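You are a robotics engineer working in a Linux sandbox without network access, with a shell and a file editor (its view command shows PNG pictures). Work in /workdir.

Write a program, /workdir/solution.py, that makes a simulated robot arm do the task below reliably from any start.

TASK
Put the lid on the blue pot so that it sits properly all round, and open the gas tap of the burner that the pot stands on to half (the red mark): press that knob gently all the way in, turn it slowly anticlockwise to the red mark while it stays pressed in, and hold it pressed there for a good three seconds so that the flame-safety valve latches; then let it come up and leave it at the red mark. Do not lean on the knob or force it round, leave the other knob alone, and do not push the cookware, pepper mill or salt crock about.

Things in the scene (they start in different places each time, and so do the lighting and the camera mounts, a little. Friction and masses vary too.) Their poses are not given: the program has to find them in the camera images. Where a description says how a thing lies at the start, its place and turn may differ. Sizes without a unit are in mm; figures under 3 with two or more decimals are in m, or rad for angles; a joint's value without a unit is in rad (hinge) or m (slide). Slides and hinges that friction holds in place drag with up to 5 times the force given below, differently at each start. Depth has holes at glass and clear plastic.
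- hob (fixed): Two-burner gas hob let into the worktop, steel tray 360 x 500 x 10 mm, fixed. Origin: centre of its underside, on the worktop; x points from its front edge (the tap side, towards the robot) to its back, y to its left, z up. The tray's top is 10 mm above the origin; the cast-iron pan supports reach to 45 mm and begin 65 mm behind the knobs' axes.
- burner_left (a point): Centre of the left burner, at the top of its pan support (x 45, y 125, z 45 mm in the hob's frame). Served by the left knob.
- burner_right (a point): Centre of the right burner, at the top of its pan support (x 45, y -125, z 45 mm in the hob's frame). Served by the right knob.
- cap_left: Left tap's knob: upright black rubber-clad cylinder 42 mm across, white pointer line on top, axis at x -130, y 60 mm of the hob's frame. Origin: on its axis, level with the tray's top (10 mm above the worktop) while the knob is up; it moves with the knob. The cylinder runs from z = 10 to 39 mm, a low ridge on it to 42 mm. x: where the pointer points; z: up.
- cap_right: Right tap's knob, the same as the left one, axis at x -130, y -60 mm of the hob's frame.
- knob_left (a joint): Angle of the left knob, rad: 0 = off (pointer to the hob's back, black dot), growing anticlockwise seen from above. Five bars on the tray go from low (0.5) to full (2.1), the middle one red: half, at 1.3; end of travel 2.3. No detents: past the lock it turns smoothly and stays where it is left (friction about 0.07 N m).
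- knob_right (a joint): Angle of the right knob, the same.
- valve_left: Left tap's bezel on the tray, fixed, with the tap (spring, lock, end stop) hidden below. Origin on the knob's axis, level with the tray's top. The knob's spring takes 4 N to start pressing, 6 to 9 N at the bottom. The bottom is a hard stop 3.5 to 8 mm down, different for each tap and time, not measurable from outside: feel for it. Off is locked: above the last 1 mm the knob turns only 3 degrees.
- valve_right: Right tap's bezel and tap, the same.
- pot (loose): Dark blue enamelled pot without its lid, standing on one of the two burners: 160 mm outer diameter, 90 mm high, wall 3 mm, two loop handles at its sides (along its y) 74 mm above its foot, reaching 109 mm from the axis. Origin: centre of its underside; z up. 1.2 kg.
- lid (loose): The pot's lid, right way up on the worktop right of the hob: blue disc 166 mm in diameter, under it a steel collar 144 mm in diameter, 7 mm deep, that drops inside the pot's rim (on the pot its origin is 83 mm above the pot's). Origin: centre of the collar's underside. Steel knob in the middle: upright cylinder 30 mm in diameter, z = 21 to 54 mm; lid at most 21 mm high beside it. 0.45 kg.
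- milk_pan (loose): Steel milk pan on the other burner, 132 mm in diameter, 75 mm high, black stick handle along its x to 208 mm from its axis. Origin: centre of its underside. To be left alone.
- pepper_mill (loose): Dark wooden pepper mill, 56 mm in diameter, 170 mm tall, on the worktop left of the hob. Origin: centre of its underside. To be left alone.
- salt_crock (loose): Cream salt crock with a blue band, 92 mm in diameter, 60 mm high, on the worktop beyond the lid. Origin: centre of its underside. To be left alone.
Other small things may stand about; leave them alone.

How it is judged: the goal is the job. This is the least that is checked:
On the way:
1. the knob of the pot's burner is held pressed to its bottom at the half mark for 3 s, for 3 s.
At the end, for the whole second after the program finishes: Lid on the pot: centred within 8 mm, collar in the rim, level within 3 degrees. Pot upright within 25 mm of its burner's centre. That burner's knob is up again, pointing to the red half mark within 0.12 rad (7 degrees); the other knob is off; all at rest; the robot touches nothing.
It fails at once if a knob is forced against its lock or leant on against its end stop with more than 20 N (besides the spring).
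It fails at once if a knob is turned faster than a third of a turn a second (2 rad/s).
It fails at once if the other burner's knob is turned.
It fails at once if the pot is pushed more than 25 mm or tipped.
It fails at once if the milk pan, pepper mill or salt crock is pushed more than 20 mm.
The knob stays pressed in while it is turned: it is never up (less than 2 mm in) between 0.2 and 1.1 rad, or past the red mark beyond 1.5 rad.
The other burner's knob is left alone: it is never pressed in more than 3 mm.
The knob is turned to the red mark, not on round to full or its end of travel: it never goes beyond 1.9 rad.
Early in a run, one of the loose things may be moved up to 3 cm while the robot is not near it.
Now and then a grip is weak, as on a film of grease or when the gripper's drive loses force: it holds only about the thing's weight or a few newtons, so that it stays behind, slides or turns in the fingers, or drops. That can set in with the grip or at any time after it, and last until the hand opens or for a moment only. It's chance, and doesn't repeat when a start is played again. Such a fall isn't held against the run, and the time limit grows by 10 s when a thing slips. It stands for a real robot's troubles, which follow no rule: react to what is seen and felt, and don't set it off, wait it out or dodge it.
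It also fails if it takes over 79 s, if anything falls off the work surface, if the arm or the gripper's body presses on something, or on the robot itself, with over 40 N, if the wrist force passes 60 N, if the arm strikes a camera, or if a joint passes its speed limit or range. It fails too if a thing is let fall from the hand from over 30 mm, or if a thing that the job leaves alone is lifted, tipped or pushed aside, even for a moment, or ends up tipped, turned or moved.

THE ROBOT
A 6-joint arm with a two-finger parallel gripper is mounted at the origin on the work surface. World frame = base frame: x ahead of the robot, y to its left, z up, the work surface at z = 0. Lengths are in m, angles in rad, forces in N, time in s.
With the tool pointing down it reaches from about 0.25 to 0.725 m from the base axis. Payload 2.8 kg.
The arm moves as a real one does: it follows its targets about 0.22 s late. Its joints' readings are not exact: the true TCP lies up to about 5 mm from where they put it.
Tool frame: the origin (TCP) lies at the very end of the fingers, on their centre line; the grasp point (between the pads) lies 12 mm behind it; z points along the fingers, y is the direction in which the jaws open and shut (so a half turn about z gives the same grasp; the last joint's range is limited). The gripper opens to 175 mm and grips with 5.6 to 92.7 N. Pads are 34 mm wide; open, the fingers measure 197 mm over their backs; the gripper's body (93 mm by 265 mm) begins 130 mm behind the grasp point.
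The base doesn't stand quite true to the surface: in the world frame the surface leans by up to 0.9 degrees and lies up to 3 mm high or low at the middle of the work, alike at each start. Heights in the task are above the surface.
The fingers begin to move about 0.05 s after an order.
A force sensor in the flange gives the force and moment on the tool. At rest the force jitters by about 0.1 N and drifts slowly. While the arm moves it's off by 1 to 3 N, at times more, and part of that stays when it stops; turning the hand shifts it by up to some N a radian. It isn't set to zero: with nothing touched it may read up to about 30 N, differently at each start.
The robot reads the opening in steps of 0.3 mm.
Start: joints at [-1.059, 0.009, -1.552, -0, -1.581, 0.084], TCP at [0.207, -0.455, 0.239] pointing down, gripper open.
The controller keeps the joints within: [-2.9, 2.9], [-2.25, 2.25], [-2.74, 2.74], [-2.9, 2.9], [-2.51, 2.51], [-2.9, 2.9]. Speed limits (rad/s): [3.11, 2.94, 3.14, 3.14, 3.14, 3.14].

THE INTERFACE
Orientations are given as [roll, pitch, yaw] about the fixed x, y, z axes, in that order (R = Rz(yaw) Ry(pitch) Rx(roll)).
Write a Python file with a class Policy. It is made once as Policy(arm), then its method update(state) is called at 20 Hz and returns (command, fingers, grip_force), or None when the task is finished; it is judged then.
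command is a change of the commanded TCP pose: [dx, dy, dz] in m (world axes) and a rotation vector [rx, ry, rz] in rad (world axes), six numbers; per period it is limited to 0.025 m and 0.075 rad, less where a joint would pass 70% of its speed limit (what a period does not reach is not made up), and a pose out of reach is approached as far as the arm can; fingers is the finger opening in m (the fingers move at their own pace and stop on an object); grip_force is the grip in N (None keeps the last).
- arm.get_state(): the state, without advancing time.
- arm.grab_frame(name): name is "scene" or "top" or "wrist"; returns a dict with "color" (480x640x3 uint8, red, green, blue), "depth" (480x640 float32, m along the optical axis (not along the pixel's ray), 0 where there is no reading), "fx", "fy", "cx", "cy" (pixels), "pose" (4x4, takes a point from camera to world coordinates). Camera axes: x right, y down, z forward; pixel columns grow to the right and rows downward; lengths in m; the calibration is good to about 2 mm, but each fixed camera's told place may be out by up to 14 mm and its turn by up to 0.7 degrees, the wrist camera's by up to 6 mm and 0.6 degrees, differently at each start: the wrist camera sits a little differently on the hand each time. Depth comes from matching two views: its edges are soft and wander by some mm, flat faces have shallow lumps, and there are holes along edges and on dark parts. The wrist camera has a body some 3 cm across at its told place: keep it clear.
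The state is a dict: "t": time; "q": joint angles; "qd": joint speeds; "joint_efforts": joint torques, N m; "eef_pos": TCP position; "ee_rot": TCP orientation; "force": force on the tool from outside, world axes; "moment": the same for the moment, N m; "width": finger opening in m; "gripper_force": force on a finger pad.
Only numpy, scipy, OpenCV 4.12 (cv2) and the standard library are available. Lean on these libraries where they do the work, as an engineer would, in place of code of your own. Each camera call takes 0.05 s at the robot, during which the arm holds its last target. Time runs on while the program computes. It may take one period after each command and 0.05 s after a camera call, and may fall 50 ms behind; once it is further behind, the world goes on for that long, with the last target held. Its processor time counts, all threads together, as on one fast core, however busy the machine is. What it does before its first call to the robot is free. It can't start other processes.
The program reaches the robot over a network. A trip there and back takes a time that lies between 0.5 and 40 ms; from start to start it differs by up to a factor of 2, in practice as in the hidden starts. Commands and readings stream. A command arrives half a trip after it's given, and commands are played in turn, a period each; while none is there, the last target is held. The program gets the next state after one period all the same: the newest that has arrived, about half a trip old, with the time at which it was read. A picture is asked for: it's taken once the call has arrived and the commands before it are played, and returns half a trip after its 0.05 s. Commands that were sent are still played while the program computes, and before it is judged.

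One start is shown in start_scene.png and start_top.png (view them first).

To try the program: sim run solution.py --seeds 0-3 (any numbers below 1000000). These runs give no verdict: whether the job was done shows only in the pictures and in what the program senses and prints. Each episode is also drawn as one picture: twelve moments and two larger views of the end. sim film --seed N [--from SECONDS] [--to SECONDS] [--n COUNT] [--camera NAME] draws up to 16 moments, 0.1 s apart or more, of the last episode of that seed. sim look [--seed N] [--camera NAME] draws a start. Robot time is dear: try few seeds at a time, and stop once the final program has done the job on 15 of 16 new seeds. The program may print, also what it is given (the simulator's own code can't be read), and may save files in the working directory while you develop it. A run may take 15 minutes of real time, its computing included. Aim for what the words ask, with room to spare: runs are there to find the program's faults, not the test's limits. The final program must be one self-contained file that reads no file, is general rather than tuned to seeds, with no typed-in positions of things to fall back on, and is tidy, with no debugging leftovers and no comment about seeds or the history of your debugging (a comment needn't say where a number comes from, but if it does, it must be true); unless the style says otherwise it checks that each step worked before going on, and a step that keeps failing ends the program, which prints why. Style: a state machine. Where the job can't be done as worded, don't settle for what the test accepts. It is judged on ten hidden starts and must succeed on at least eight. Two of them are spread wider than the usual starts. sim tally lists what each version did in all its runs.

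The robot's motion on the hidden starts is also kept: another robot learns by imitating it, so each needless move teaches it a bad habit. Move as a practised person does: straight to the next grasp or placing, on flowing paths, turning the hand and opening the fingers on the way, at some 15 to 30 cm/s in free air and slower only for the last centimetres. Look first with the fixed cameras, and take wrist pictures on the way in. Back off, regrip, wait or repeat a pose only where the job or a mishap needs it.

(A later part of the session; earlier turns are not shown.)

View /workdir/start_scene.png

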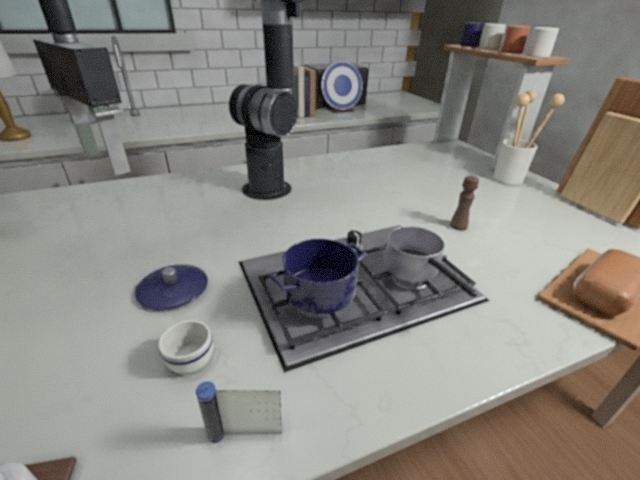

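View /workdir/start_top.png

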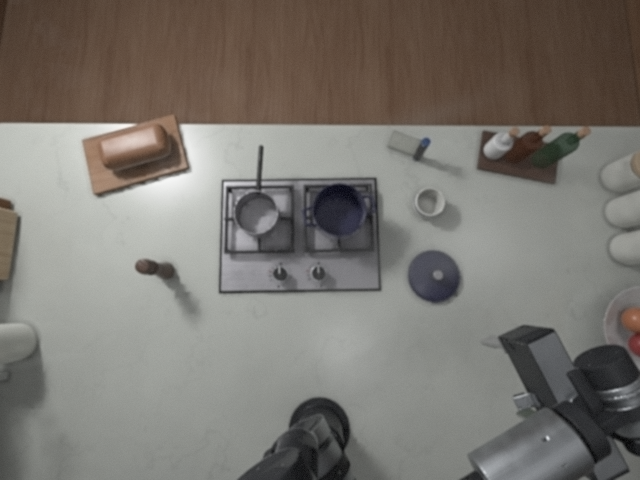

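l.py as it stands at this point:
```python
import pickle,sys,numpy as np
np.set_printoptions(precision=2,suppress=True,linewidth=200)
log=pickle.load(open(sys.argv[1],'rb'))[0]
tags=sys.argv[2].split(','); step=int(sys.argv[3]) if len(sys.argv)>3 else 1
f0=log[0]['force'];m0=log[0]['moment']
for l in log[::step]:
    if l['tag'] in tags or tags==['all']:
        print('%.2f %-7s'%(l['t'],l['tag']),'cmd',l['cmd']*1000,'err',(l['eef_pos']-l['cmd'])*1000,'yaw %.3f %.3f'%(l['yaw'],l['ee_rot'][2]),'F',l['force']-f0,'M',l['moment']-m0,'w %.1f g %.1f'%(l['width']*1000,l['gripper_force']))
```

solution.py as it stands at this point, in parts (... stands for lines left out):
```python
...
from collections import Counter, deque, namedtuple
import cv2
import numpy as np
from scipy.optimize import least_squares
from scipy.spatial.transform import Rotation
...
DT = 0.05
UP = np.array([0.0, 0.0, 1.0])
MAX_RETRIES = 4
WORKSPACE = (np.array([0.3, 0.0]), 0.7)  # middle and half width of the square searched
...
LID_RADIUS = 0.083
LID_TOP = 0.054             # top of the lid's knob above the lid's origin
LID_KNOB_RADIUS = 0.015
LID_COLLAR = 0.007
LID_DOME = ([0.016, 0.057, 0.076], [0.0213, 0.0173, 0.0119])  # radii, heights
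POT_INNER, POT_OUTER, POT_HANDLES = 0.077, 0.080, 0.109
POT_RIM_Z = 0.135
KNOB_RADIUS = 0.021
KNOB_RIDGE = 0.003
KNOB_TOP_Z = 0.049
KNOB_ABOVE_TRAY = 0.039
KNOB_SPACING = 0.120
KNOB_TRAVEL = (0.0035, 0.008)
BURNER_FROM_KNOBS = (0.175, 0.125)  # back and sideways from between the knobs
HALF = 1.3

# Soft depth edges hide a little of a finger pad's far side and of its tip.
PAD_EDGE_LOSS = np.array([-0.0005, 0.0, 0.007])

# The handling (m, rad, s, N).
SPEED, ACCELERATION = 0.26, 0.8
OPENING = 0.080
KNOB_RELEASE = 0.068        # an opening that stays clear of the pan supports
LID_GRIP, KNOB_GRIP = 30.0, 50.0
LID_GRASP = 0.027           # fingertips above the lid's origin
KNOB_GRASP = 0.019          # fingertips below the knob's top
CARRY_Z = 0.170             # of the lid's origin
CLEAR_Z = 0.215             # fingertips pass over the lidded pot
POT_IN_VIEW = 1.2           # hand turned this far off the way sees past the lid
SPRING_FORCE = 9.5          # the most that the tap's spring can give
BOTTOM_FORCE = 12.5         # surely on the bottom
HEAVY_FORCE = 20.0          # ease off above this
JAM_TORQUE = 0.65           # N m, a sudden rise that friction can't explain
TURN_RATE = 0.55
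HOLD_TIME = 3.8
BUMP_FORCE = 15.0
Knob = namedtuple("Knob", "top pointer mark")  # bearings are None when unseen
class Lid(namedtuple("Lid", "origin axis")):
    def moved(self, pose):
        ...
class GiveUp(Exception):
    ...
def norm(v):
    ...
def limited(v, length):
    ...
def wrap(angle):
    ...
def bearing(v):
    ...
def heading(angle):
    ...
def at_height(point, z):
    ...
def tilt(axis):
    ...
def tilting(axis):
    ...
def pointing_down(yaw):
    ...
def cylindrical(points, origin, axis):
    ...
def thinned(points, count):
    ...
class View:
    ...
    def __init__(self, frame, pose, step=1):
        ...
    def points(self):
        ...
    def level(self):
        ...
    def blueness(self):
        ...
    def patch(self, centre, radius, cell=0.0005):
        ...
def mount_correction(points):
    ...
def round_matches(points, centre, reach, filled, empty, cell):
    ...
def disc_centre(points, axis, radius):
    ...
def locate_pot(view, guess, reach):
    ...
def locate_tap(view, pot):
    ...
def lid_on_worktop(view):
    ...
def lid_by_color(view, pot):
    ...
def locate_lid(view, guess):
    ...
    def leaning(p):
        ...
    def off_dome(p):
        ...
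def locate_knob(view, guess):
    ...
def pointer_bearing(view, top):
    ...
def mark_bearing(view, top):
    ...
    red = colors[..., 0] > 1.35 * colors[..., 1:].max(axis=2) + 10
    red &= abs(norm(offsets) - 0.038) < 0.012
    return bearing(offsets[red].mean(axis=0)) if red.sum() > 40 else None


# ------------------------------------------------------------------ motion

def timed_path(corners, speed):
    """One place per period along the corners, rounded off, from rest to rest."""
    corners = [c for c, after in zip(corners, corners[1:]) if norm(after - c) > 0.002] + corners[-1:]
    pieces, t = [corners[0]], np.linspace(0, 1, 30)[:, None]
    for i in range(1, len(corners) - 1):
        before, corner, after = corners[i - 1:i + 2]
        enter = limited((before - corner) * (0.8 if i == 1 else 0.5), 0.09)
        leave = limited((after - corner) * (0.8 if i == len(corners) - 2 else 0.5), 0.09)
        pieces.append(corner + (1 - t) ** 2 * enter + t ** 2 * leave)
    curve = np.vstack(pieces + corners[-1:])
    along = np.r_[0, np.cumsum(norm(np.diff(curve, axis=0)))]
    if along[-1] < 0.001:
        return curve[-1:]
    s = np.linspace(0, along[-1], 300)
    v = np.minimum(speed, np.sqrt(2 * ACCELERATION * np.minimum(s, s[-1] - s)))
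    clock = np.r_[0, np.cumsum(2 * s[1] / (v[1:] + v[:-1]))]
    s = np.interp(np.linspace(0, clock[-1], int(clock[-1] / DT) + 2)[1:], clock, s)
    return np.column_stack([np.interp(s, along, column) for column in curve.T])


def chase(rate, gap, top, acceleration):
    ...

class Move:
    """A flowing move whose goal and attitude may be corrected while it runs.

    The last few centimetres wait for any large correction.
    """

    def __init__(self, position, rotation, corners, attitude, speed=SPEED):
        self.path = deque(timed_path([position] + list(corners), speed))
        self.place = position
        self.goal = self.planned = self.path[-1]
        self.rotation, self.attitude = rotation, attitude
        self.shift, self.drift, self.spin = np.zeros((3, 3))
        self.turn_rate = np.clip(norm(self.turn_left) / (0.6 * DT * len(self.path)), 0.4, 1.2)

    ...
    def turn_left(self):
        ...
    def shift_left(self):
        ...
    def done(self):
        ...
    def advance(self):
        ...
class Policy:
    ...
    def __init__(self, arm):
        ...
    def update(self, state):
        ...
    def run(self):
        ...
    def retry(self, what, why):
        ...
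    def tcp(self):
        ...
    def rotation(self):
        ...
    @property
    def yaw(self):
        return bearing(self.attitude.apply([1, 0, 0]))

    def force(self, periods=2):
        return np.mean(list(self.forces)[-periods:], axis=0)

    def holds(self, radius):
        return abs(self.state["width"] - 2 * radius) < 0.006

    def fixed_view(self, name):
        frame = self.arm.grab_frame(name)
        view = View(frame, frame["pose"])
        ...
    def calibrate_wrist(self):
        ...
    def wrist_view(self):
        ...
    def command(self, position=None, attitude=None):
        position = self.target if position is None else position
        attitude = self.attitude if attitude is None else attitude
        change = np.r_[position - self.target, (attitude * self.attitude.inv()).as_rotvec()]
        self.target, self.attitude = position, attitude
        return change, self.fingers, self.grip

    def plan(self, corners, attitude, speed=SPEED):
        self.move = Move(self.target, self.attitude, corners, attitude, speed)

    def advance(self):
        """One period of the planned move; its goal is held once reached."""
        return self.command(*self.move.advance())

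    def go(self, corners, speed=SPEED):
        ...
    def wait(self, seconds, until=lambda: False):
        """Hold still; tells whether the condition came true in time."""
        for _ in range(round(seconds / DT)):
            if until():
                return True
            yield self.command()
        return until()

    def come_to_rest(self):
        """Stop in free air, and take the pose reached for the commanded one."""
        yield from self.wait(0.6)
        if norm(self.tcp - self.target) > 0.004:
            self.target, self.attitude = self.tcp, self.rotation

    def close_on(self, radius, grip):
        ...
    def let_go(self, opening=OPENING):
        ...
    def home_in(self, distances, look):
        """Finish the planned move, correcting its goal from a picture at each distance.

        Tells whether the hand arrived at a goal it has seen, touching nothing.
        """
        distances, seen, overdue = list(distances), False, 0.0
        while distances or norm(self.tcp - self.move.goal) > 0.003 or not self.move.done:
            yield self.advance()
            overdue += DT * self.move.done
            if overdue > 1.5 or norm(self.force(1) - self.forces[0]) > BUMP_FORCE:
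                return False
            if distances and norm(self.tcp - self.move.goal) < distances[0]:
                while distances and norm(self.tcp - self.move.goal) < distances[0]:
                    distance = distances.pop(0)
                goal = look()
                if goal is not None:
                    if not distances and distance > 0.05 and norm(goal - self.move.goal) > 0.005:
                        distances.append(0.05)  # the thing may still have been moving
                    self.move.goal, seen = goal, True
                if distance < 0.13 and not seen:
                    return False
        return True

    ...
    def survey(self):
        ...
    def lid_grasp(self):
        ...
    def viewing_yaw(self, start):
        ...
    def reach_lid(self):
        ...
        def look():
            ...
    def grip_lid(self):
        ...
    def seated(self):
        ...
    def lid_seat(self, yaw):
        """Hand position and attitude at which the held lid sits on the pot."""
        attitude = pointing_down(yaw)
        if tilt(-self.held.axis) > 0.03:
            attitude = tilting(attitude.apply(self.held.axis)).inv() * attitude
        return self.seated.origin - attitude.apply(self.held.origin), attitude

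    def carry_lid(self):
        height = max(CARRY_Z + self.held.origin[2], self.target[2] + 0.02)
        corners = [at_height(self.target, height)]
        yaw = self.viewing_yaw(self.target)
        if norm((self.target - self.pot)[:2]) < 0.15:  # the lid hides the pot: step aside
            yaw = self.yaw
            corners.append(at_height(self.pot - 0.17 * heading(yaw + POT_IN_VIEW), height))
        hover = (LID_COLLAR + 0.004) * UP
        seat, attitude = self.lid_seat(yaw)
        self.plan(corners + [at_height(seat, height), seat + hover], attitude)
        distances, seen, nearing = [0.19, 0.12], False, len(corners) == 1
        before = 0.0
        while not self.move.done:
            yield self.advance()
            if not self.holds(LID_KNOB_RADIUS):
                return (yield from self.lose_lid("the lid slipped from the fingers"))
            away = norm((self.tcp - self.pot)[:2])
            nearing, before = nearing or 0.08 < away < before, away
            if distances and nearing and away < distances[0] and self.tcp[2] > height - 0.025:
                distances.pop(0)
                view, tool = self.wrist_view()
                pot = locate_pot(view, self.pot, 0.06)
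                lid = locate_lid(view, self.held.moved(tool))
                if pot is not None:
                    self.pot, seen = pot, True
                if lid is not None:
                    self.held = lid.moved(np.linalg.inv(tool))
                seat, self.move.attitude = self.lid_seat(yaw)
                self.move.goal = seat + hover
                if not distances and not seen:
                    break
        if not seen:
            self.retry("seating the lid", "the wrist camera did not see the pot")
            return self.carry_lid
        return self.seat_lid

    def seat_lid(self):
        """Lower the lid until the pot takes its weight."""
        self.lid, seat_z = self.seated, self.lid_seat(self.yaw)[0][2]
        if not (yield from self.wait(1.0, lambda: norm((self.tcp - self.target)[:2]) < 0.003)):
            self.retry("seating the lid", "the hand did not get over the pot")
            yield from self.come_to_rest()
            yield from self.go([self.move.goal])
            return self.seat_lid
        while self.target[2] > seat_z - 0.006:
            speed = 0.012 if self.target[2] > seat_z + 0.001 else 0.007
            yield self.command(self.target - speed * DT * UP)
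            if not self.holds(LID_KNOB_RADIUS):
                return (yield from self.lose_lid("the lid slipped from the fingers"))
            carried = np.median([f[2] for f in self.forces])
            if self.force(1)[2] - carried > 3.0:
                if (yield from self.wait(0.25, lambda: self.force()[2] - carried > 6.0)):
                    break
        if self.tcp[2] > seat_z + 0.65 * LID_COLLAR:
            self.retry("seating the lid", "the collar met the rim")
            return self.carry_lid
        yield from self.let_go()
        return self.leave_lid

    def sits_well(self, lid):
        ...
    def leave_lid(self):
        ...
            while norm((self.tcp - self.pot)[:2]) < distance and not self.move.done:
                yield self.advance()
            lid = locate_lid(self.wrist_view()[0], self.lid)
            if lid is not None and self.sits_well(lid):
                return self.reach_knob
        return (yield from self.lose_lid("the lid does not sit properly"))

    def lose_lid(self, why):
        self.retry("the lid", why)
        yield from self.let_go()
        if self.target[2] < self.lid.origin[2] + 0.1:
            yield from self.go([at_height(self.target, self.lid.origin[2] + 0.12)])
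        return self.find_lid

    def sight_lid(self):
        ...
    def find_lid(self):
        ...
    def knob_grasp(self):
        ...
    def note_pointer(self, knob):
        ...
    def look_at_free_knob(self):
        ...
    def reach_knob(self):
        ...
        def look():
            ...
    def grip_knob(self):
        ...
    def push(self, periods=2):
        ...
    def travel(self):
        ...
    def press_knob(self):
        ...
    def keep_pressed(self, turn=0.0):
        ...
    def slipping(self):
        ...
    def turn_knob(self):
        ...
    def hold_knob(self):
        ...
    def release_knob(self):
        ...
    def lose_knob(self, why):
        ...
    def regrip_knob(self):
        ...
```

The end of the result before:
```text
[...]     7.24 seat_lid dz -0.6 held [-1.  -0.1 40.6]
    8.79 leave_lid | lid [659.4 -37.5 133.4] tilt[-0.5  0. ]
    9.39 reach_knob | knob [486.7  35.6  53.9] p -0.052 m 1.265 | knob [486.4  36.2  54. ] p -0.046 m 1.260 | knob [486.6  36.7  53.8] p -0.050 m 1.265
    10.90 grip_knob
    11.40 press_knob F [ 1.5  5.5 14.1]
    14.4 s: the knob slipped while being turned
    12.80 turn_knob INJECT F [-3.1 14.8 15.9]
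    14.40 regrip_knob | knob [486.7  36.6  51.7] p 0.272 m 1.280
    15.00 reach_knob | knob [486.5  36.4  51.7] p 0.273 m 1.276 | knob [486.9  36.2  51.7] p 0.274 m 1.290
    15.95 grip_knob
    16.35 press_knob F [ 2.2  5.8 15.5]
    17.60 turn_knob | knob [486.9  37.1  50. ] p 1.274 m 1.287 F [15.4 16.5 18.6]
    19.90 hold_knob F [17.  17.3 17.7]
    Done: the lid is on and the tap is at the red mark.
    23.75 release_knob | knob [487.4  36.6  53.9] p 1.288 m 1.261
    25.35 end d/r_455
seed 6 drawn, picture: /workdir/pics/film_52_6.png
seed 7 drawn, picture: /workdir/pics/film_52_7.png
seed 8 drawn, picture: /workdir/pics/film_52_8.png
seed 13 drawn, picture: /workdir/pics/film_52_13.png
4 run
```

```bash
cd /workdir; sim film --seed 7 --from 4.6 --to 5.28 --n 8 --camera wrist; sim film --seed 8 --from 5.35 --to 6.06 --n 8 --camera wrist; python3 - <<'E'
import cv2,glob,numpy as np
a=[cv2.imread(sorted(glob.glob(f'pics/part_*_{s}.png'))[-1]) for s in (7,8)]
cv2.imwrite('a.png',np.vstack(a))
E
python3 l.py d/r_455.pkl carry_lid,seat_lid | sed -n 28,70p | cut -c1-170
```

View /workdir/a.png

```text
picture: /workdir/pics/part_1_7.png
picture: /workdir/pics/part_2_8.png
4.19 carry_lid cmd [ 565.85 -185.12  197.  ] err [-36.47 -56.48  -1.35] yaw -0.212 -0.249 F [ 0.82 -1.68 -5.02] M [-0.23  0.2  -0.72] w 29.5 g 30.0
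4.24 carry_lid cmd [ 572.95 -174.34  197.  ] err [-36.58 -56.5   -1.18] yaw -0.212 -0.236 F [ 0.17 -1.94 -3.97] M [-0.23  0.21 -0.72] w 29.5 g 30.0
4.29 carry_lid cmd [ 580.06 -163.55  197.  ] err [-36.67 -56.52  -1.09] yaw -0.212 -0.227 F [ 0.43 -3.16 -5.  ] M [-0.24  0.2  -0.73] w 29.5 g 30.0
4.34 carry_lid cmd [ 587.16 -152.76  197.  ] err [-36.72 -56.53  -1.05] yaw -0.212 -0.222 F [ 0.75 -2.04 -5.25] M [-0.24  0.19 -0.73] w 29.5 g 30.0
4.39 carry_lid cmd [ 594.27 -141.97  197.  ] err [-36.74 -56.55  -0.98] yaw -0.212 -0.218 F [ 0.97 -3.03 -3.6 ] M [-0.25  0.2  -0.74] w 29.5 g 30.0
4.44 carry_lid cmd [ 601.38 -131.19  197.  ] err [-36.76 -56.59  -0.94] yaw -0.212 -0.215 F [ 0.92 -4.5  -3.55] M [-0.24  0.2  -0.73] w 29.5 g 30.0
4.49 carry_lid cmd [ 607.05 -121.67  198.18] err [-35.31 -55.33  -2.05] yaw -0.212 -0.214 F [ 1.5  -3.32 -4.71] M [-0.24  0.2  -0.74] w 29.5 g 30.0
4.59 carry_lid cmd [ 611.38 -113.33  200.46] err [-25.57 -42.34  -4.36] yaw -0.212 -0.211 F [ 1.85 -2.07 -3.3 ] M [-0.03  0.03 -0.74] w 29.5 g 30.0
4.64 carry_lid cmd [ 616.67 -104.14  201.93] err [-24.91 -42.37  -6.01] yaw -0.212 -0.210 F [ 2.15 -0.95 -5.35] M [-0.09  0.02 -0.73] w 29.5 g 30.0
4.69 carry_lid cmd [622.96 -94.07 202.33] err [-26.46 -44.36  -6.31] yaw -0.212 -0.210 F [ 0.97 -2.69 -5.07] M [-0.2   0.14 -0.74] w 29.5 g 30.0
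4.74 carry_lid cmd [629.29 -83.83 201.69] err [-28.41 -46.87  -4.8 ] yaw -0.212 -0.211 F [-0.25 -2.85 -6.23] M [-0.27  0.24 -0.75] w 29.5 g 30.0
4.84 carry_lid cmd [636.37 -73.09 200.56] err [-25.27 -41.43  -0.46] yaw -0.212 -0.212 F [ 0.29 -1.42 -4.55] M [-0.12  0.12 -0.75] w 29.5 g 30.0
4.89 carry_lid cmd [643.4  -62.41 198.73] err [-27.37 -44.55   2.44] yaw -0.212 -0.211 F [ 1.77 -2.2  -4.59] M [-0.18  0.1  -0.74] w 29.5 g 30.0
4.94 carry_lid cmd [650.16 -52.16 195.87] err [-29.83 -47.63   5.88] yaw -0.212 -0.212 F [-0.16 -3.45 -4.66] M [-0.32  0.26 -0.74] w 29.5 g 30.0
4.99 carry_lid cmd [655.71 -43.74 191.87] err [-30.65 -48.3   10.02] yaw -0.212 -0.213 F [-0.92 -3.63 -4.03] M [-0.36  0.33 -0.74] w 29.5 g 30.0
5.04 carry_lid cmd [659.59 -37.85 186.55] err [-28.86 -45.58  14.97] yaw -0.212 -0.213 F [-0.8  -3.36 -3.83] M [-0.35  0.28 -0.73] w 29.5 g 30.0
5.09 carry_lid cmd [661.32 -35.22 180.5 ] err [-24.28 -38.91  19.89] yaw -0.212 -0.213 F [ 1.41 -4.29 -3.72] M [-0.27  0.21 -0.73] w 29.5 g 30.0
5.14 carry_lid cmd [661.49 -34.97 175.61] err [-18.18 -29.73  22.64] yaw -0.212 -0.212 F [ 3.15 -1.92 -3.16] M [-0.16  0.01 -0.75] w 29.5 g 30.0
5.19 carry_lid cmd [661.49 -34.97 172.94] err [-13.21 -20.9   22.05] yaw -0.212 -0.211 F [ 3.6  -0.25 -2.39] M [-0.05 -0.06 -0.73] w 29.5 g 30.0
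5.24 carry_lid cmd [661.49 -34.97 171.63] err [ -9.66 -13.43  18.86] yaw -0.212 -0.210 F [ 1.33  0.28 -3.81] M [ 0.05  0.15 -0.75] w 29.5 g 30.0
5.29 seat_lid cmd [661.49 -34.97 171.63] err [-6.59 -8.02 13.62] yaw -0.212 -0.210 F [ 2.56  0.47 -4.85] M [ 0.03  0.   -0.74] w 29.5 g 30.0
5.34 seat_lid cmd [661.49 -34.97 171.63] err [-4.35 -4.61  9.21] yaw -0.212 -0.209 F [ 1.5  -1.12 -5.71] M [-0.03  0.17 -0.75] w 29.5 g 30.0
5.39 seat_lid cmd [661.49 -34.97 171.63] err [-2.41 -2.73  6.53] yaw -0.212 -0.210 F [ 1.56 -2.08 -5.36] M [-0.1   0.06 -0.75] w 29.5 g 30.0
5.44 seat_lid cmd [661.49 -34.97 171.03] err [-1.27 -1.81  5.36] yaw -0.212 -0.211 F [ 0.88 -1.16 -5.21] M [-0.17  0.11 -0.74] w 29.5 g 30.0
5.49 seat_lid cmd [661.49 -34.97 171.03] err [-0.65 -1.47  4.47] yaw -0.212 -0.212 F [ 0.83 -1.83 -0.36] M [-0.22  0.2  -0.74] w 32.2 g 0.0
5.54 seat_lid cmd [661.49 -34.97 171.03] err [-0.17 -1.3   4.11] yaw -0.212 -0.212 F [ 1.02 -2.03  0.68] M [-0.24  0.2  -0.74] w 33.4 g 0.0
5.59 seat_lid cmd [661.49 -34.97 171.03] err [ 0.16 -1.18  3.69] yaw -0.212 -0.213 F [ 0.89 -2.07  0.42] M [-0.25  0.21 -0.74] w 33.9 g 0.0
5.64 seat_lid cmd [661.49 -34.97 171.03] err [ 0.27 -1.09  3.2 ] yaw -0.212 -0.213 F [ 0.61 -2.22  0.33] M [-0.24  0.21 -0.74] w 33.9 g 0.0
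5.69 carry_lid cmd [661.49 -34.97 171.97] err [ 0.25 -1.07  1.79] yaw -0.212 -0.213 F [0.66 1.71 7.48] M [ 0.3   0.38 -0.75] w 29.2 g 31.4
5.74 carry_lid cmd [661.49 -34.97 174.79] err [ 0.26 -1.07 -1.05] yaw -0.212 -0.213 F [ 0.19 -2.93  9.25] M [-0.48  0.49 -0.75] w 29.2 g 30.0
5.79 carry_lid cmd [661.24 -35.34 179.45] err [ 0.49 -0.68 -5.72] yaw -0.212 -0.213 F [ 0.21 -2.99  8.91] M [-0.51  0.5  -0.74] w 29.2 g 30.0
5.84 carry_lid cmd [659.25 -38.34 184.86] err [  2.48   2.31 -11.14] yaw -0.212 -0.213 F [ 0.22 -3.21  9.02] M [-0.54  0.5  -0.75] w 29.2 g 30.0
5.89 carry_lid cmd [655.3  -44.29 189.31] err [  6.45   8.25 -15.57] yaw -0.212 -0.213 F [-0.82 -3.55  7.07] M [-0.57  0.62 -0.75] w 29.2 g 30.0
5.94 carry_lid cmd [649.89 -52.45 192.63] err [ 11.86  16.46 -18.6 ] yaw -0.212 -0.213 F [ 1.67 -1.39 -5.73] M [-0.14  0.07 -0.75] w 29.2 g 30.0
5.99 carry_lid cmd [643.32 -62.36 195.03] err [ 17.47  26.37 -19.86] yaw -0.212 -0.212 F [ 1.97 -1.53 -3.95] M [-0.2   0.06 -0.75] w 29.2 g 30.0
6.04 carry_lid cmd [636.4  -72.78 196.56] err [ 22.65  36.07 -19.57] yaw -0.212 -0.209 F [ 3.75  3.33 -5.64] M [ 1.32 -0.49 -0.8 ] w 29.2 g 30.0
6.09 carry_lid cmd [629.45 -83.26 197.47] err [ 28.38  44.81 -17.09] yaw -0.212 -0.207 F [ 5.71  9.09 -6.92] M [ 2.81 -1.04 -0.82] w 29.2 g 30.1
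6.14 carry_lid cmd [622.49 -93.76 197.96] err [ 33.06  50.24 -13.07] yaw -0.212 -0.206 F [ 4.85 -1.01 -3.89] M [-0.26 -0.39 -0.75] w 29.2 g 30.0
6.19 carry_lid cmd [ 615.52 -104.26  198.13] err [35.01 53.11 -9.42] yaw -0.212 -0.206 F [ 2.25  0.18 -3.29] M [ 0.06  0.24 -0.76] w 29.2 g 30.0
6.24 carry_lid cmd [ 608.55 -114.76  198.14] err [35.84 54.31 -6.55] yaw -0.212 -0.207 F [ 2.05 -1.22 -3.56] M [-0.11  0.08 -0.75] w 29.2 g 30.0
6.29 carry_lid cmd [ 601.59 -125.27  198.14] err [36.08 54.58 -4.27] yaw -0.212 -0.208 F [ 2.27 -1.58 -4.67] M [-0.24  0.07 -0.75] w 29.2 g 30.0
6.34 carry_lid cmd [ 594.62 -135.77  198.14] err [35.71 54.7  -2.59] yaw -0.212 -0.209 F [ 1.75 -1.92 -4.12] M [-0.25  0.16 -0.76] w 29.2 g 30.0
6.39 carry_lid cmd [ 594.41 -136.09  198.14] err [28.34 44.68 -1.55] yaw -0.212 -0.210 F [ 1.38 -1.46 -3.17] M [-0.26  0.23 -0.76] w 29.2 g 30.0
```

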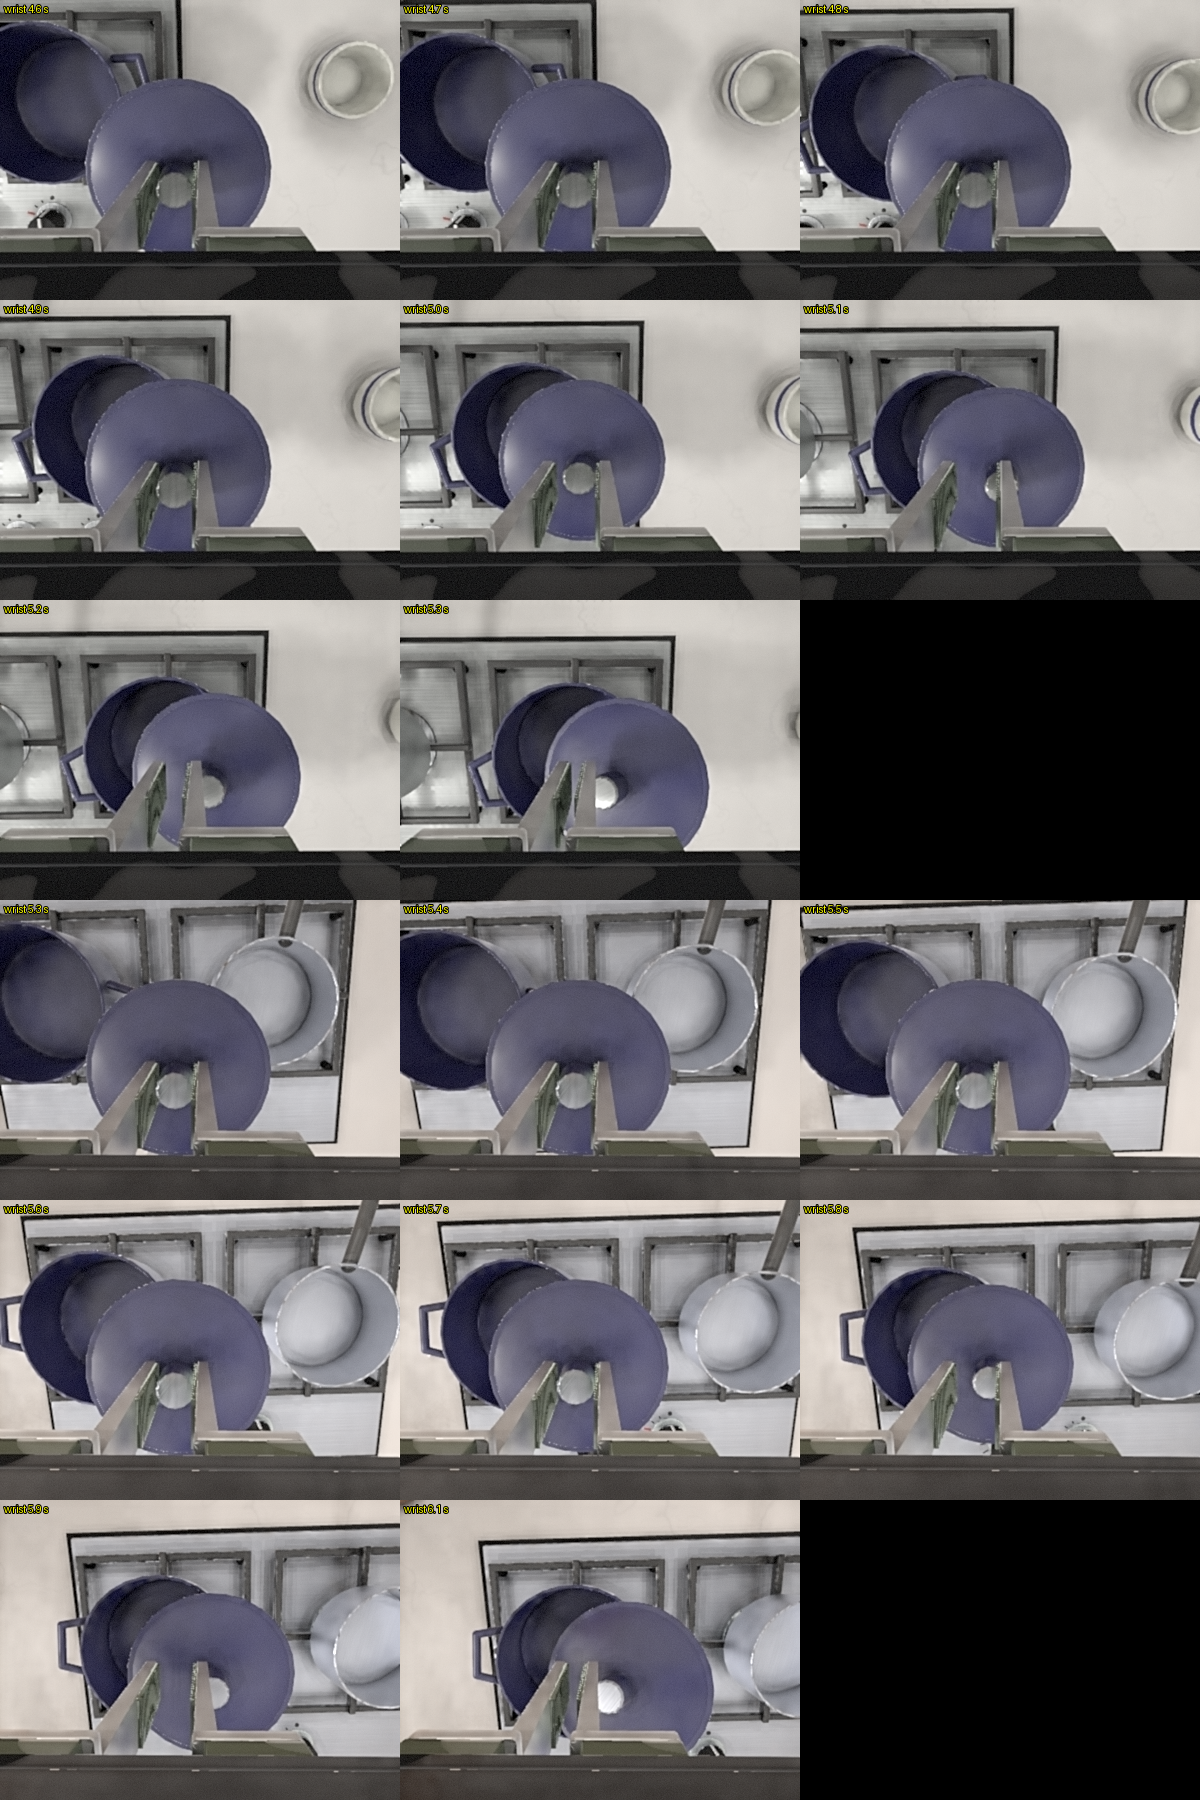

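```bash
cd /workdir; python3 - <<'E'
s=open('solution.py').read()
def rep(a,b,n=1):
    global s
    assert s.count(a)==n,(s.count(a),a); s=s.replace(a,b)
rep("LID_GRIP, KNOB_GRIP = 30.0, 50.0","LID_GRIP, KNOB_GRIP = 20.0, 50.0")
rep("2 * radius) < 0.006","2 * radius) < 0.004")
rep('''def timed_path(corners, speed):
    """One place per period along the corners, rounded off, from rest to rest."""''','''def timed_path(corners, speed, braking):
    """One place per period along the corners, rounded off, from rest to rest."""''')
rep("np.sqrt(2 * ACCELERATION * np.minimum(s, s[-1] - s))","np.sqrt(2 * np.minimum(ACCELERATION * s, braking * (s[-1] - s)))")
rep("def __init__(self, position, rotation, corners, attitude, speed=SPEED):","def __init__(self, position, rotation, corners, attitude, speed, braking):")
rep("list(corners), speed))","list(corners), speed, braking))")
rep('''    def plan(self, corners, attitude, speed=SPEED):
        self.move = Move(self.target, self.attitude, corners, attitude, speed)''','''    def plan(self, corners, attitude, speed=SPEED, braking=ACCELERATION):
        self.move = Move(self.target, self.attitude, corners, attitude, speed, braking)''')
rep("OPENING = 0.080\n","LID_BRAKING = 0.18          # the lid comes in gently over the pot\nOPENING = 0.080\n")
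rep("    def come_to_rest(self):",'''    def flinch(self):
        """Take back the motion that the arm still has to make, and rise a little."""
        goal = self.tcp + 0.035 * UP
        while norm(goal - self.target) > 1e-4:
            yield self.command(self.target + limited(goal - self.target, 0.024))

    def come_to_rest(self):''')
rep("    def holds(self, radius):",'''    def bumped(self):
        return norm(self.force(1) - self.forces[0]) > BUMP_FORCE

    def holds(self, radius):''')
rep('''            if overdue > 1.5 or norm(self.force(1) - self.forces[0]) > BUMP_FORCE:
                return False
''','''            if overdue > 1.5 or self.bumped():
                yield from self.flinch()
                return False
''')
a=s.index("    def carry_lid(self):"); b=s.index("    def seat_lid(self):")
s=s[:a]+'''    def look_past_lid(self):
        """Measure the pot and the held lid in one picture; tells whether the pot was seen."""
        view, tool = self.wrist_view()
        pot, lid = locate_pot(view, self.pot, 0.06), locate_lid(view, self.held.moved(tool))
        if lid is not None:
            self.held = lid.moved(np.linalg.inv(tool))
        if pot is not None:
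            self.pot = pot
        return pot is not None

    def carry_lid(self):
        height = max(CARRY_Z + self.held.origin[2], self.target[2] + 0.04)
        corners, yaw = [at_height(self.target, height)], self.viewing_yaw(self.target)
        pot_hidden = norm((self.target - self.pot)[:2]) < 0.15
        if pot_hidden:
            yaw = self.yaw
            corners.append(at_height(self.pot - 0.17 * heading(yaw + POT_IN_VIEW), height))
        hover = (LID_COLLAR + 0.004) * UP
        seat, attitude = self.lid_seat(yaw)
        self.plan(corners + [at_height(seat, height), seat + hover], attitude, braking=LID_BRAKING)
        distances, seen, away = [0.19, 0.125], False, 0.0
        while not self.move.done and (seen or distances):
            yield self.advance()
            if not self.holds(LID_KNOB_RADIUS):
                return (yield from self.lid_fell())
            if self.bumped() and norm(self.tcp - self.move.goal) < 0.1:
                yield from self.flinch()
                self.retry("seating the lid", "the lid touched something on the way")
                return self.carry_lid
            before, away = away, norm((self.tcp - self.pot)[:2])
            pot_hidden = pot_hidden and not 0.08 < away < before
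            if distances and not pot_hidden and away < distances[0] and self.tcp[2] > height - 0.025:
                distances.pop(0)
                seen |= self.look_past_lid()
                seat, self.move.attitude = self.lid_seat(yaw)
                self.move.goal = seat + hover
        if not seen:
            self.retry("seating the lid", "the wrist camera did not see the pot")
            return self.carry_lid
        return self.seat_lid

'''+s[b:]
rep('return (yield from self.lose_lid("the lid slipped from the fingers"))','return (yield from self.lid_fell())')
rep("    def lose_lid(self, why):",'''    def lid_fell(self):
        self.fingers = OPENING
        yield from self.flinch()
        return (yield from self.lose_lid("the lid slipped from the fingers"))

    def lose_lid(self, why):''')
open('solution.py','w').write(s)
t=open('inj.py').read().replace("0.034","0.032"); open('inj.py','w').write(t)
E
(cat solution.py tail.py inj.py; echo "FAULTS={522:[['carry_lid',2.3,.15]],33:[['carry_lid',3.5,.15]],455:[['carry_lid',2.35,.15]],746:[['carry_lid',2.4,.15]]}") > devi.py; rm -f d/r_*; sim run devi.py --seeds 7,8,12,13 | grep -v -e _knob -e drawn
```

```text
seed 7: ran (26.77 s)
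  peaks (forces smoothed over 0.04 s; joint_speed as a share of its limit): {'wrist_N': 16.87, 'joint_speed': 0.33}
  printed:
     | pot [642.2 -38.5 122.3] corr [0.7 2.1 0.7]
    0.00 reach_lid | lid [ 455.4 -440.4    1.3] tilt[-0.2 -0.5] | lid [ 457.  -439.5    1.7] tilt[ 0.1 -0.3]
    2.21 grip_lid
    5.3 s: the lid slipped from the fingers
    2.51 carry_lid | pot [647.6 -34.1 138.2]; lid [ 564.4 -205.9  168.5] tilt[ 0.5 -0.1] | pot [646.5 -34.  138.3]; lid [ 598.8 -138.2  171.4] tilt[ 0.3 -0.1] INJECT
    5.36 find_lid | lid [ 581.5 -260.6    3.4] tilt[0.  0.2] | lid [ 581.5 -261.1    3.4] tilt[-0.   0.1]
    6.16 reach_lid | lid [ 583.8 -263.     3.1] tilt[ 0.4 -0. ] | lid [ 584.8 -263.2    3.1] tilt[ 0.2 -0.2]
    8.26 grip_lid
    8.56 carry_lid | pot [647.5 -34.3 138.3]; lid [ 600.2 -211.2  160.6] tilt[0.2 0.2] | pot [646.8 -34.5 138.2]; lid [ 615.5 -154.3  169.5] tilt[0.2 0.1]
    11.07 seat_lid dz 0.6 held [ 0.4 -0.2 27.9]
    12.32 leave_lid | lid [646.7 -35.1 132.4] tilt[ 0.2 -0.2]
    Done: the lid is on and the tap is at the red mark.
    25.43 end d/r_522
seed 8: ran (25.82 s)
  peaks (forces smoothed over 0.04 s; joint_speed as a share of its limit): {'wrist_N': 16.45, 'joint_speed': 0.28}
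  printed:
     | pot [632.1 215.8 123.5] corr [ 1.2  2.1 -0.6]
    0.00 reach_lid | lid [ 370.2 -455.7    1.5] tilt[-0.1 -0.1] | lid [ 386.3 -452.8    1.9] tilt[-0.1 -0.1] | lid [ 386.9 -452.1    2.2] tilt[ 0. -0.]
    1.96 grip_lid
    6.2 s: the lid slipped from the fingers
    2.26 carry_lid | pot [632.1 228.3 139.9]; lid [567.   38.4 169. ] tilt[0.1 0.1] | pot [630.9 228.1 139.8]; lid [592.3 113.5 172.1] tilt[0.  0.2] INJECT
    6.26 find_lid | lid [613.1 176.1 141. ] tilt[-0.2  0.2] | lid [613.3 176.1 140.9] tilt[-0.1  0.2]
    7.06 reach_lid | lid [613.3 176.1 140.9] tilt[-0.1  0. ]
    8.21 grip_lid
    8.51 carry_lid | pot [630.5 227.3 139.9]; lid [592.4 117.1 181.4] tilt[-0.2  0.1] | pot [630.2 227.4 140.3]; lid [595.8 126.5 181.5] tilt[-0.2  0. ]
    10.51 seat_lid dz 0.2 held [ 0.   0.  28.6]
    11.81 leave_lid | lid [630.  226.9 134.2] tilt[-0.2  0. ]
    Done: the lid is on and the tap is at the red mark.
    24.47 end d/r_33
seed 12: ran (26.02 s)
  peaks (forces smoothed over 0.04 s; joint_speed as a share of its limit): {'wrist_N': 38.57, 'joint_speed': 0.35}
  printed:
     | pot [625.  -23.7 120.5] corr [-2.   1.4  2.6]
    0.00 reach_lid | lid [ 513.3 -343.4    4.1] tilt[-0.5 -0.7] | lid [ 513.7 -342.8    3.8] tilt[-0.3 -0.7]
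    2.45 grip_lid
    5.6 s: the lid slipped from the fingers
    2.75 carry_lid | pot [628.3 -27.3 140.2]; lid [ 566.6 -194.3  167.1] tilt[ 0.1 -0.5] | pot [627.6 -27.6 140.6]; lid [ 586.3 -139.1  171.6] tilt[ 0.1 -0.5] INJECT
    5.66 find_lid | lid [621.  -42.  137.8] tilt[2.8 6.8] | lid [621.  -41.9 137.7] tilt[2.9 6.8]
    6.46 reach_lid | lid [621.1 -41.9 137.7] tilt[2.8 6.8]
    7.36 grip_lid
    7.66 carry_lid | pot [627.1 -27.7 140.4]; lid [ 591.9 -132.6  169.4] tilt[-0.  -0.2] | pot [626.9 -27.7 141.2]; lid [ 594.6 -121.3  170.2] tilt[-0.  -0.4]
    9.76 seat_lid dz -1.5 held [ 0.2 -0.4 34.3]
    11.31 leave_lid | lid [627.1 -27.5 133.4] tilt[-0.3 -0.5]
    Done: the lid is on and the tap is at the red mark.
    24.67 end d/r_746
seed 13: ran (25.07 s)
  peaks (forces smoothed over 0.04 s; joint_speed as a share of its limit): {'wrist_N': 29.16, 'joint_speed': 0.27}
  printed:
     | pot [669.1 -28.4 124.6] corr [-0.6 -2.7  1.7]
    0.00 reach_lid | lid [ 463.2 -342.2    3. ] tilt[-0.4  0.2] | lid [ 463.8 -340.7    3.1] tilt[-0.3  0.3]
    2.46 grip_lid
    5.6 s: the lid slipped from the fingers
    2.76 carry_lid | pot [661.8 -34.2 139.6]; lid [ 565.3 -186.3  168. ] tilt[-0.3  0.1] | pot [661.1 -34.7 139.5]; lid [ 596.8 -135.   170.3] tilt[-0.2  0. ] INJECT
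    5.66 find_lid | lid [653.5 -48.6 137.5] tilt[2.8 7. ] | lid [653.6 -48.7 137.5] tilt[2.8 7. ]
    6.46 reach_lid | lid [653.5 -48.5 137.5] tilt[2.8 7. ]
    7.41 grip_lid
    7.71 carry_lid | pot [660.6 -35.3 139.7]; lid [ 599.7 -127.4  176.4] tilt[0.1 0.1] | pot [660.6 -35.3 139.9]; lid [ 607.  -118.5  173. ] tilt[0.1 0.5]
    9.82 seat_lid dz -0.6 held [-0.4  0.3 32.1]
    11.27 leave_lid | lid [660.8 -36.  133.4] tilt[-0.5  0.1]
    Done: the lid is on and the tap is at the red mark.
    23.72 end d/r_455
4 run
```

```bash
cd /workdir; python3 l.py d/r_746.pkl all | awk '($1>5.0&&$1<5.9)||($1>7.1&&$1<8.5)' | cut -c1-170
```

```text
5.01 carry_lid cmd [622.63 -43.68 195.74] err [-10.47 -30.84   6.21] yaw 0.035 0.035 F [ 1.21 -0.42 -4.88] M [-0.09 -0.18 -0.9 ] w 29.5 g 20.0
5.06 carry_lid cmd [624.15 -39.32 193.81] err [ -9.9  -28.45   7.29] yaw 0.035 0.035 F [ 0.68 -0.08 -5.09] M [-0.08 -0.17 -0.91] w 29.5 g 20.0
5.11 carry_lid cmd [625.46 -35.56 191.59] err [ -9.44 -25.9    8.43] yaw 0.035 0.035 F [ 0.25 -1.21 -5.32] M [-0.06 -0.18 -0.91] w 29.5 g 20.0
5.16 carry_lid cmd [626.54 -32.47 189.06] err [ -9.06 -23.09   9.67] yaw 0.035 0.036 F [ 0.65 -0.15 -4.38] M [-0.06 -0.2  -0.9 ] w 29.5 g 20.0
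5.21 carry_lid cmd [627.33 -30.18 186.29] err [ -8.52 -20.    10.95] yaw 0.035 0.036 F [-0.06 -0.36 -5.37] M [-0.05 -0.06 -0.9 ] w 29.5 g 20.0
5.26 carry_lid cmd [627.83 -28.76 183.41] err [ -7.02 -16.59  12.36] yaw 0.035 0.036 F [ 1.5  -0.74  0.32] M [-0.06 -0.14 -0.91] w 31.1 g 0.0
5.31 carry_lid cmd [628.06 -28.1  180.67] err [ -5.18 -12.96  13.51] yaw 0.035 0.036 F [ 0.23 -0.66  0.52] M [-0.09 -0.18 -0.9 ] w 31.7 g 0.0
5.36 carry_lid cmd [628.09 -28.   178.3 ] err [-3.55 -9.38 13.94] yaw 0.035 0.036 F [ 1.02 -0.31 -0.13] M [-0.05 -0.12 -0.91] w 32.0 g 0.0
5.41 carry_lid cmd [628.09 -28.   176.33] err [-1.91 -6.65 14.15] yaw 0.035 0.036 F [-1.29 -5.45  6.93] M [-2.21  0.6  -0.93] w 26.4 g 5.5
5.46 carry_lid cmd [627.89 -32.33 199.94] err [-0.22 -4.64 -9.68] yaw 0.035 0.035 F [ -2.86 -26.4   29.88] M [-7.01  0.89 -0.95] w 16.7 g 19.1
5.51 carry_lid cmd [627.68 -36.65 223.55] err [  0.38  -0.99 -33.35] yaw 0.035 0.033 F [ -8.18 -20.98  36.48] M [-6.01  2.59 -0.98] w 13.6 g 21.8
5.56 carry_lid cmd [627.67 -36.97 225.26] err [ -0.09   0.17 -35.76] yaw 0.035 0.033 F [-15.65  -7.57  24.7 ] M [-2.29  4.44 -1.1 ] w 19.2 g 14.5
5.61 carry_lid cmd [627.67 -36.97 225.26] err [ -0.65   3.37 -35.26] yaw 0.035 0.033 F [-3.59  2.29 -2.52] M [ 0.53  0.72 -0.95] w 29.5 g 1.5
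5.66 find_lid cmd [627.67 -36.97 225.26] err [  0.31   4.33 -29.88] yaw 0.035 0.034 F [ 0.76 -0.61 -4.04] M [-0.08 -0.12 -0.91] w 41.1 g 0.0
5.71 find_lid cmd [627.67 -36.97 225.26] err [  1.26   4.05 -21.1 ] yaw 0.035 0.036 F [ 0.85 -1.32 -0.81] M [-0.13 -0.12 -0.9 ] w 53.4 g 0.0
5.76 find_lid cmd [627.67 -36.97 225.26] err [  2.34   3.4  -12.89] yaw 0.035 0.037 F [ 1.23 -0.72  1.45] M [-0.13 -0.17 -0.9 ] w 66.2 g 0.0
5.81 find_lid cmd [627.67 -36.97 225.26] err [ 2.59  2.56 -7.33] yaw 0.035 0.037 F [ 0.93 -0.55  2.22] M [-0.15 -0.15 -0.9 ] w 75.1 g 0.0
5.86 find_lid cmd [627.67 -36.97 225.26] err [ 2.12  1.85 -4.22] yaw 0.035 0.037 F [ 1.23 -1.54  1.42] M [-0.16 -0.11 -0.92] w 78.4 g 0.0
7.11 reach_lid cmd [622.42 -38.71 164.47] err [ 0.96  3.83 23.13] yaw 0.032 0.034 F [ 1.14  0.47 -0.57] M [ 0.24 -0.27 -0.9 ] w 80.1 g 0.0
7.16 reach_lid cmd [622.42 -38.71 164.47] err [ 0.17  3.16 15.86] yaw 0.032 0.034 F [-0.63 -0.63 -1.04] M [ 0.25 -0.27 -0.89] w 80.1 g 0.0
7.21 reach_lid cmd [622.42 -38.71 164.47] err [-0.36  2.24 10.29] yaw 0.032 0.033 F [-0.18 -1.   -0.11] M [ 0.23 -0.26 -0.9 ] w 80.1 g 0.0
7.26 reach_lid cmd [622.42 -38.71 164.47] err [-0.62  1.29  6.5 ] yaw 0.032 0.033 F [-0.28 -1.27 -0.53] M [ 0.2  -0.27 -0.88] w 80.1 g 0.0
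7.31 reach_lid cmd [622.42 -38.71 164.47] err [-0.59  0.61  4.2 ] yaw 0.032 0.032 F [ 0.27 -1.46 -0.19] M [ 0.19 -0.27 -0.88] w 80.1 g 0.0
7.36 grip_lid cmd [622.42 -38.71 164.47] err [-0.37  0.22  2.95] yaw 0.032 0.032 F [ 0.45 -1.28  0.66] M [ 0.2  -0.26 -0.89] w 80.1 g 0.0
7.41 grip_lid cmd [622.42 -38.71 164.47] err [-0.14 -0.04  2.2 ] yaw 0.032 0.032 F [ 1.15 -1.27  0.84] M [ 0.2  -0.26 -0.9 ] w 80.1 g 0.0
7.46 grip_lid cmd [622.42 -38.71 164.47] err [ 0.03 -0.18  1.75] yaw 0.032 0.032 F [ 0.8  -0.88  0.82] M [ 0.22 -0.27 -0.9 ] w 74.5 g 0.0
7.51 grip_lid cmd [622.42 -38.71 164.47] err [ 0.14 -0.26  1.43] yaw 0.032 0.032 F [ 1.1  -1.3   0.79] M [ 0.21 -0.27 -0.9 ] w 64.5 g 0.0
7.56 grip_lid cmd [622.42 -38.71 164.47] err [ 0.18 -0.31  1.22] yaw 0.032 0.031 F [ 0.89 -1.23  0.25] M [ 0.21 -0.26 -0.91] w 52.5 g 0.0
7.61 grip_lid cmd [622.42 -38.71 164.47] err [ 0.18 -0.35  1.05] yaw 0.032 0.031 F [ 0.76 -1.23  0.66] M [ 0.21 -0.26 -0.9 ] w 40.3 g 0.0
7.66 carry_lid cmd [622.42 -38.71 165.45] err [ 0.16 -0.38 -0.04] yaw 0.032 0.032 F [ 1.09 -4.86  2.69] M [-0.62 -0.43 -0.82] w 29.5 g 19.4
7.71 carry_lid cmd [622.42 -38.71 168.4 ] err [ 0.22 -0.49 -2.97] yaw 0.033 0.032 F [ 0.74 -1.17  2.18] M [ 0.12 -0.24 -0.89] w 29.5 g 20.0
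7.76 carry_lid cmd [622.41 -38.75 173.31] err [ 0.25 -0.45 -7.92] yaw 0.033 0.032 F [ 0.58 -0.7   3.82] M [ 0.09 -0.14 -0.9 ] w 29.5 g 20.0
7.81 carry_lid cmd [622.01 -39.92 180.03] err [  0.69   0.77 -14.83] yaw 0.033 0.033 F [ 0.35 -0.18  9.81] M [-0.18  0.02 -0.96] w 29.5 g 20.0
7.86 carry_lid cmd [620.52 -44.25 187.52] err [  2.12   5.65 -22.36] yaw 0.033 0.035 F [ 0.91 -1.97  5.09] M [-0.38 -0.11 -0.91] w 29.5 g 20.0
7.91 carry_lid cmd [617.72 -52.38 193.98] err [  4.78  14.34 -28.29] yaw 0.032 0.037 F [ 3.13 -5.91 -6.24] M [-1.29 -0.85 -0.76] w 29.5 g 20.0
7.96 carry_lid cmd [613.94 -63.39 198.67] err [  7.94  25.91 -31.04] yaw 0.032 0.037 F [-0.18  0.5  -6.71] M [ 0.44 -0.23 -0.91] w 29.5 g 20.0
8.01 carry_lid cmd [609.86 -75.25 201.57] err [ 11.77  37.51 -29.78] yaw 0.032 0.038 F [ 1.88  1.55 -7.75] M [ 0.62 -0.38 -0.91] w 29.5 g 20.0
8.06 carry_lid cmd [605.71 -87.32 203.26] err [ 15.9   46.28 -25.42] yaw 0.032 0.038 F [ 1.01  1.25 -6.08] M [ 0.45 -0.37 -0.89] w 29.5 g 20.0
8.11 carry_lid cmd [601.53 -99.47 204.16] err [ 18.99  52.51 -19.79] yaw 0.032 0.037 F [ 1.02  1.2  -4.34] M [ 0.32 -0.33 -0.91] w 29.5 g 20.0
8.16 carry_lid cmd [ 597.35 -111.65  204.45] err [ 20.95  56.43 -14.22] yaw 0.032 0.036 F [ 0.44  0.89 -4.9 ] M [ 0.16 -0.25 -0.91] w 29.5 g 20.0
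8.21 carry_lid cmd [ 593.26 -123.56  204.47] err [22.07 58.44 -9.54] yaw 0.032 0.035 F [ 1.3   1.64 -3.94] M [-0.   -0.19 -0.91] w 29.5 g 20.0
8.26 carry_lid cmd [ 589.32 -135.06  204.47] err [22.57 59.12 -6.12] yaw 0.032 0.034 F [ 2.03 -1.46 -3.82] M [-0.05 -0.16 -0.91] w 29.5 g 20.0
8.31 carry_lid cmd [ 585.57 -146.15  204.47] err [22.63 58.9  -3.78] yaw 0.032 0.033 F [ 1.44 -0.89 -1.09] M [-0.   -0.12 -0.91] w 29.5 g 20.0
8.36 carry_lid cmd [ 587.33 -141.78  204.47] err [16.92 43.16 -2.53] yaw 0.032 0.033 F [ 1.43 -0.68 -2.99] M [-0.08 -0.15 -0.91] w 29.5 g 20.0
8.41 carry_lid cmd [ 590.96 -131.58  204.47] err [ 9.2  21.36 -1.84] yaw 0.032 0.033 F [ 1.41 -1.05 -3.18] M [-0.16 -0.13 -0.91] w 29.5 g 20.0
8.46 carry_lid cmd [ 594.43 -121.79  204.47] err [ 1.73  0.33 -1.39] yaw 0.032 0.032 F [ 0.34 -2.4  -4.59] M [-0.48  0.01 -0.9 ] w 29.5 g 20.0
```

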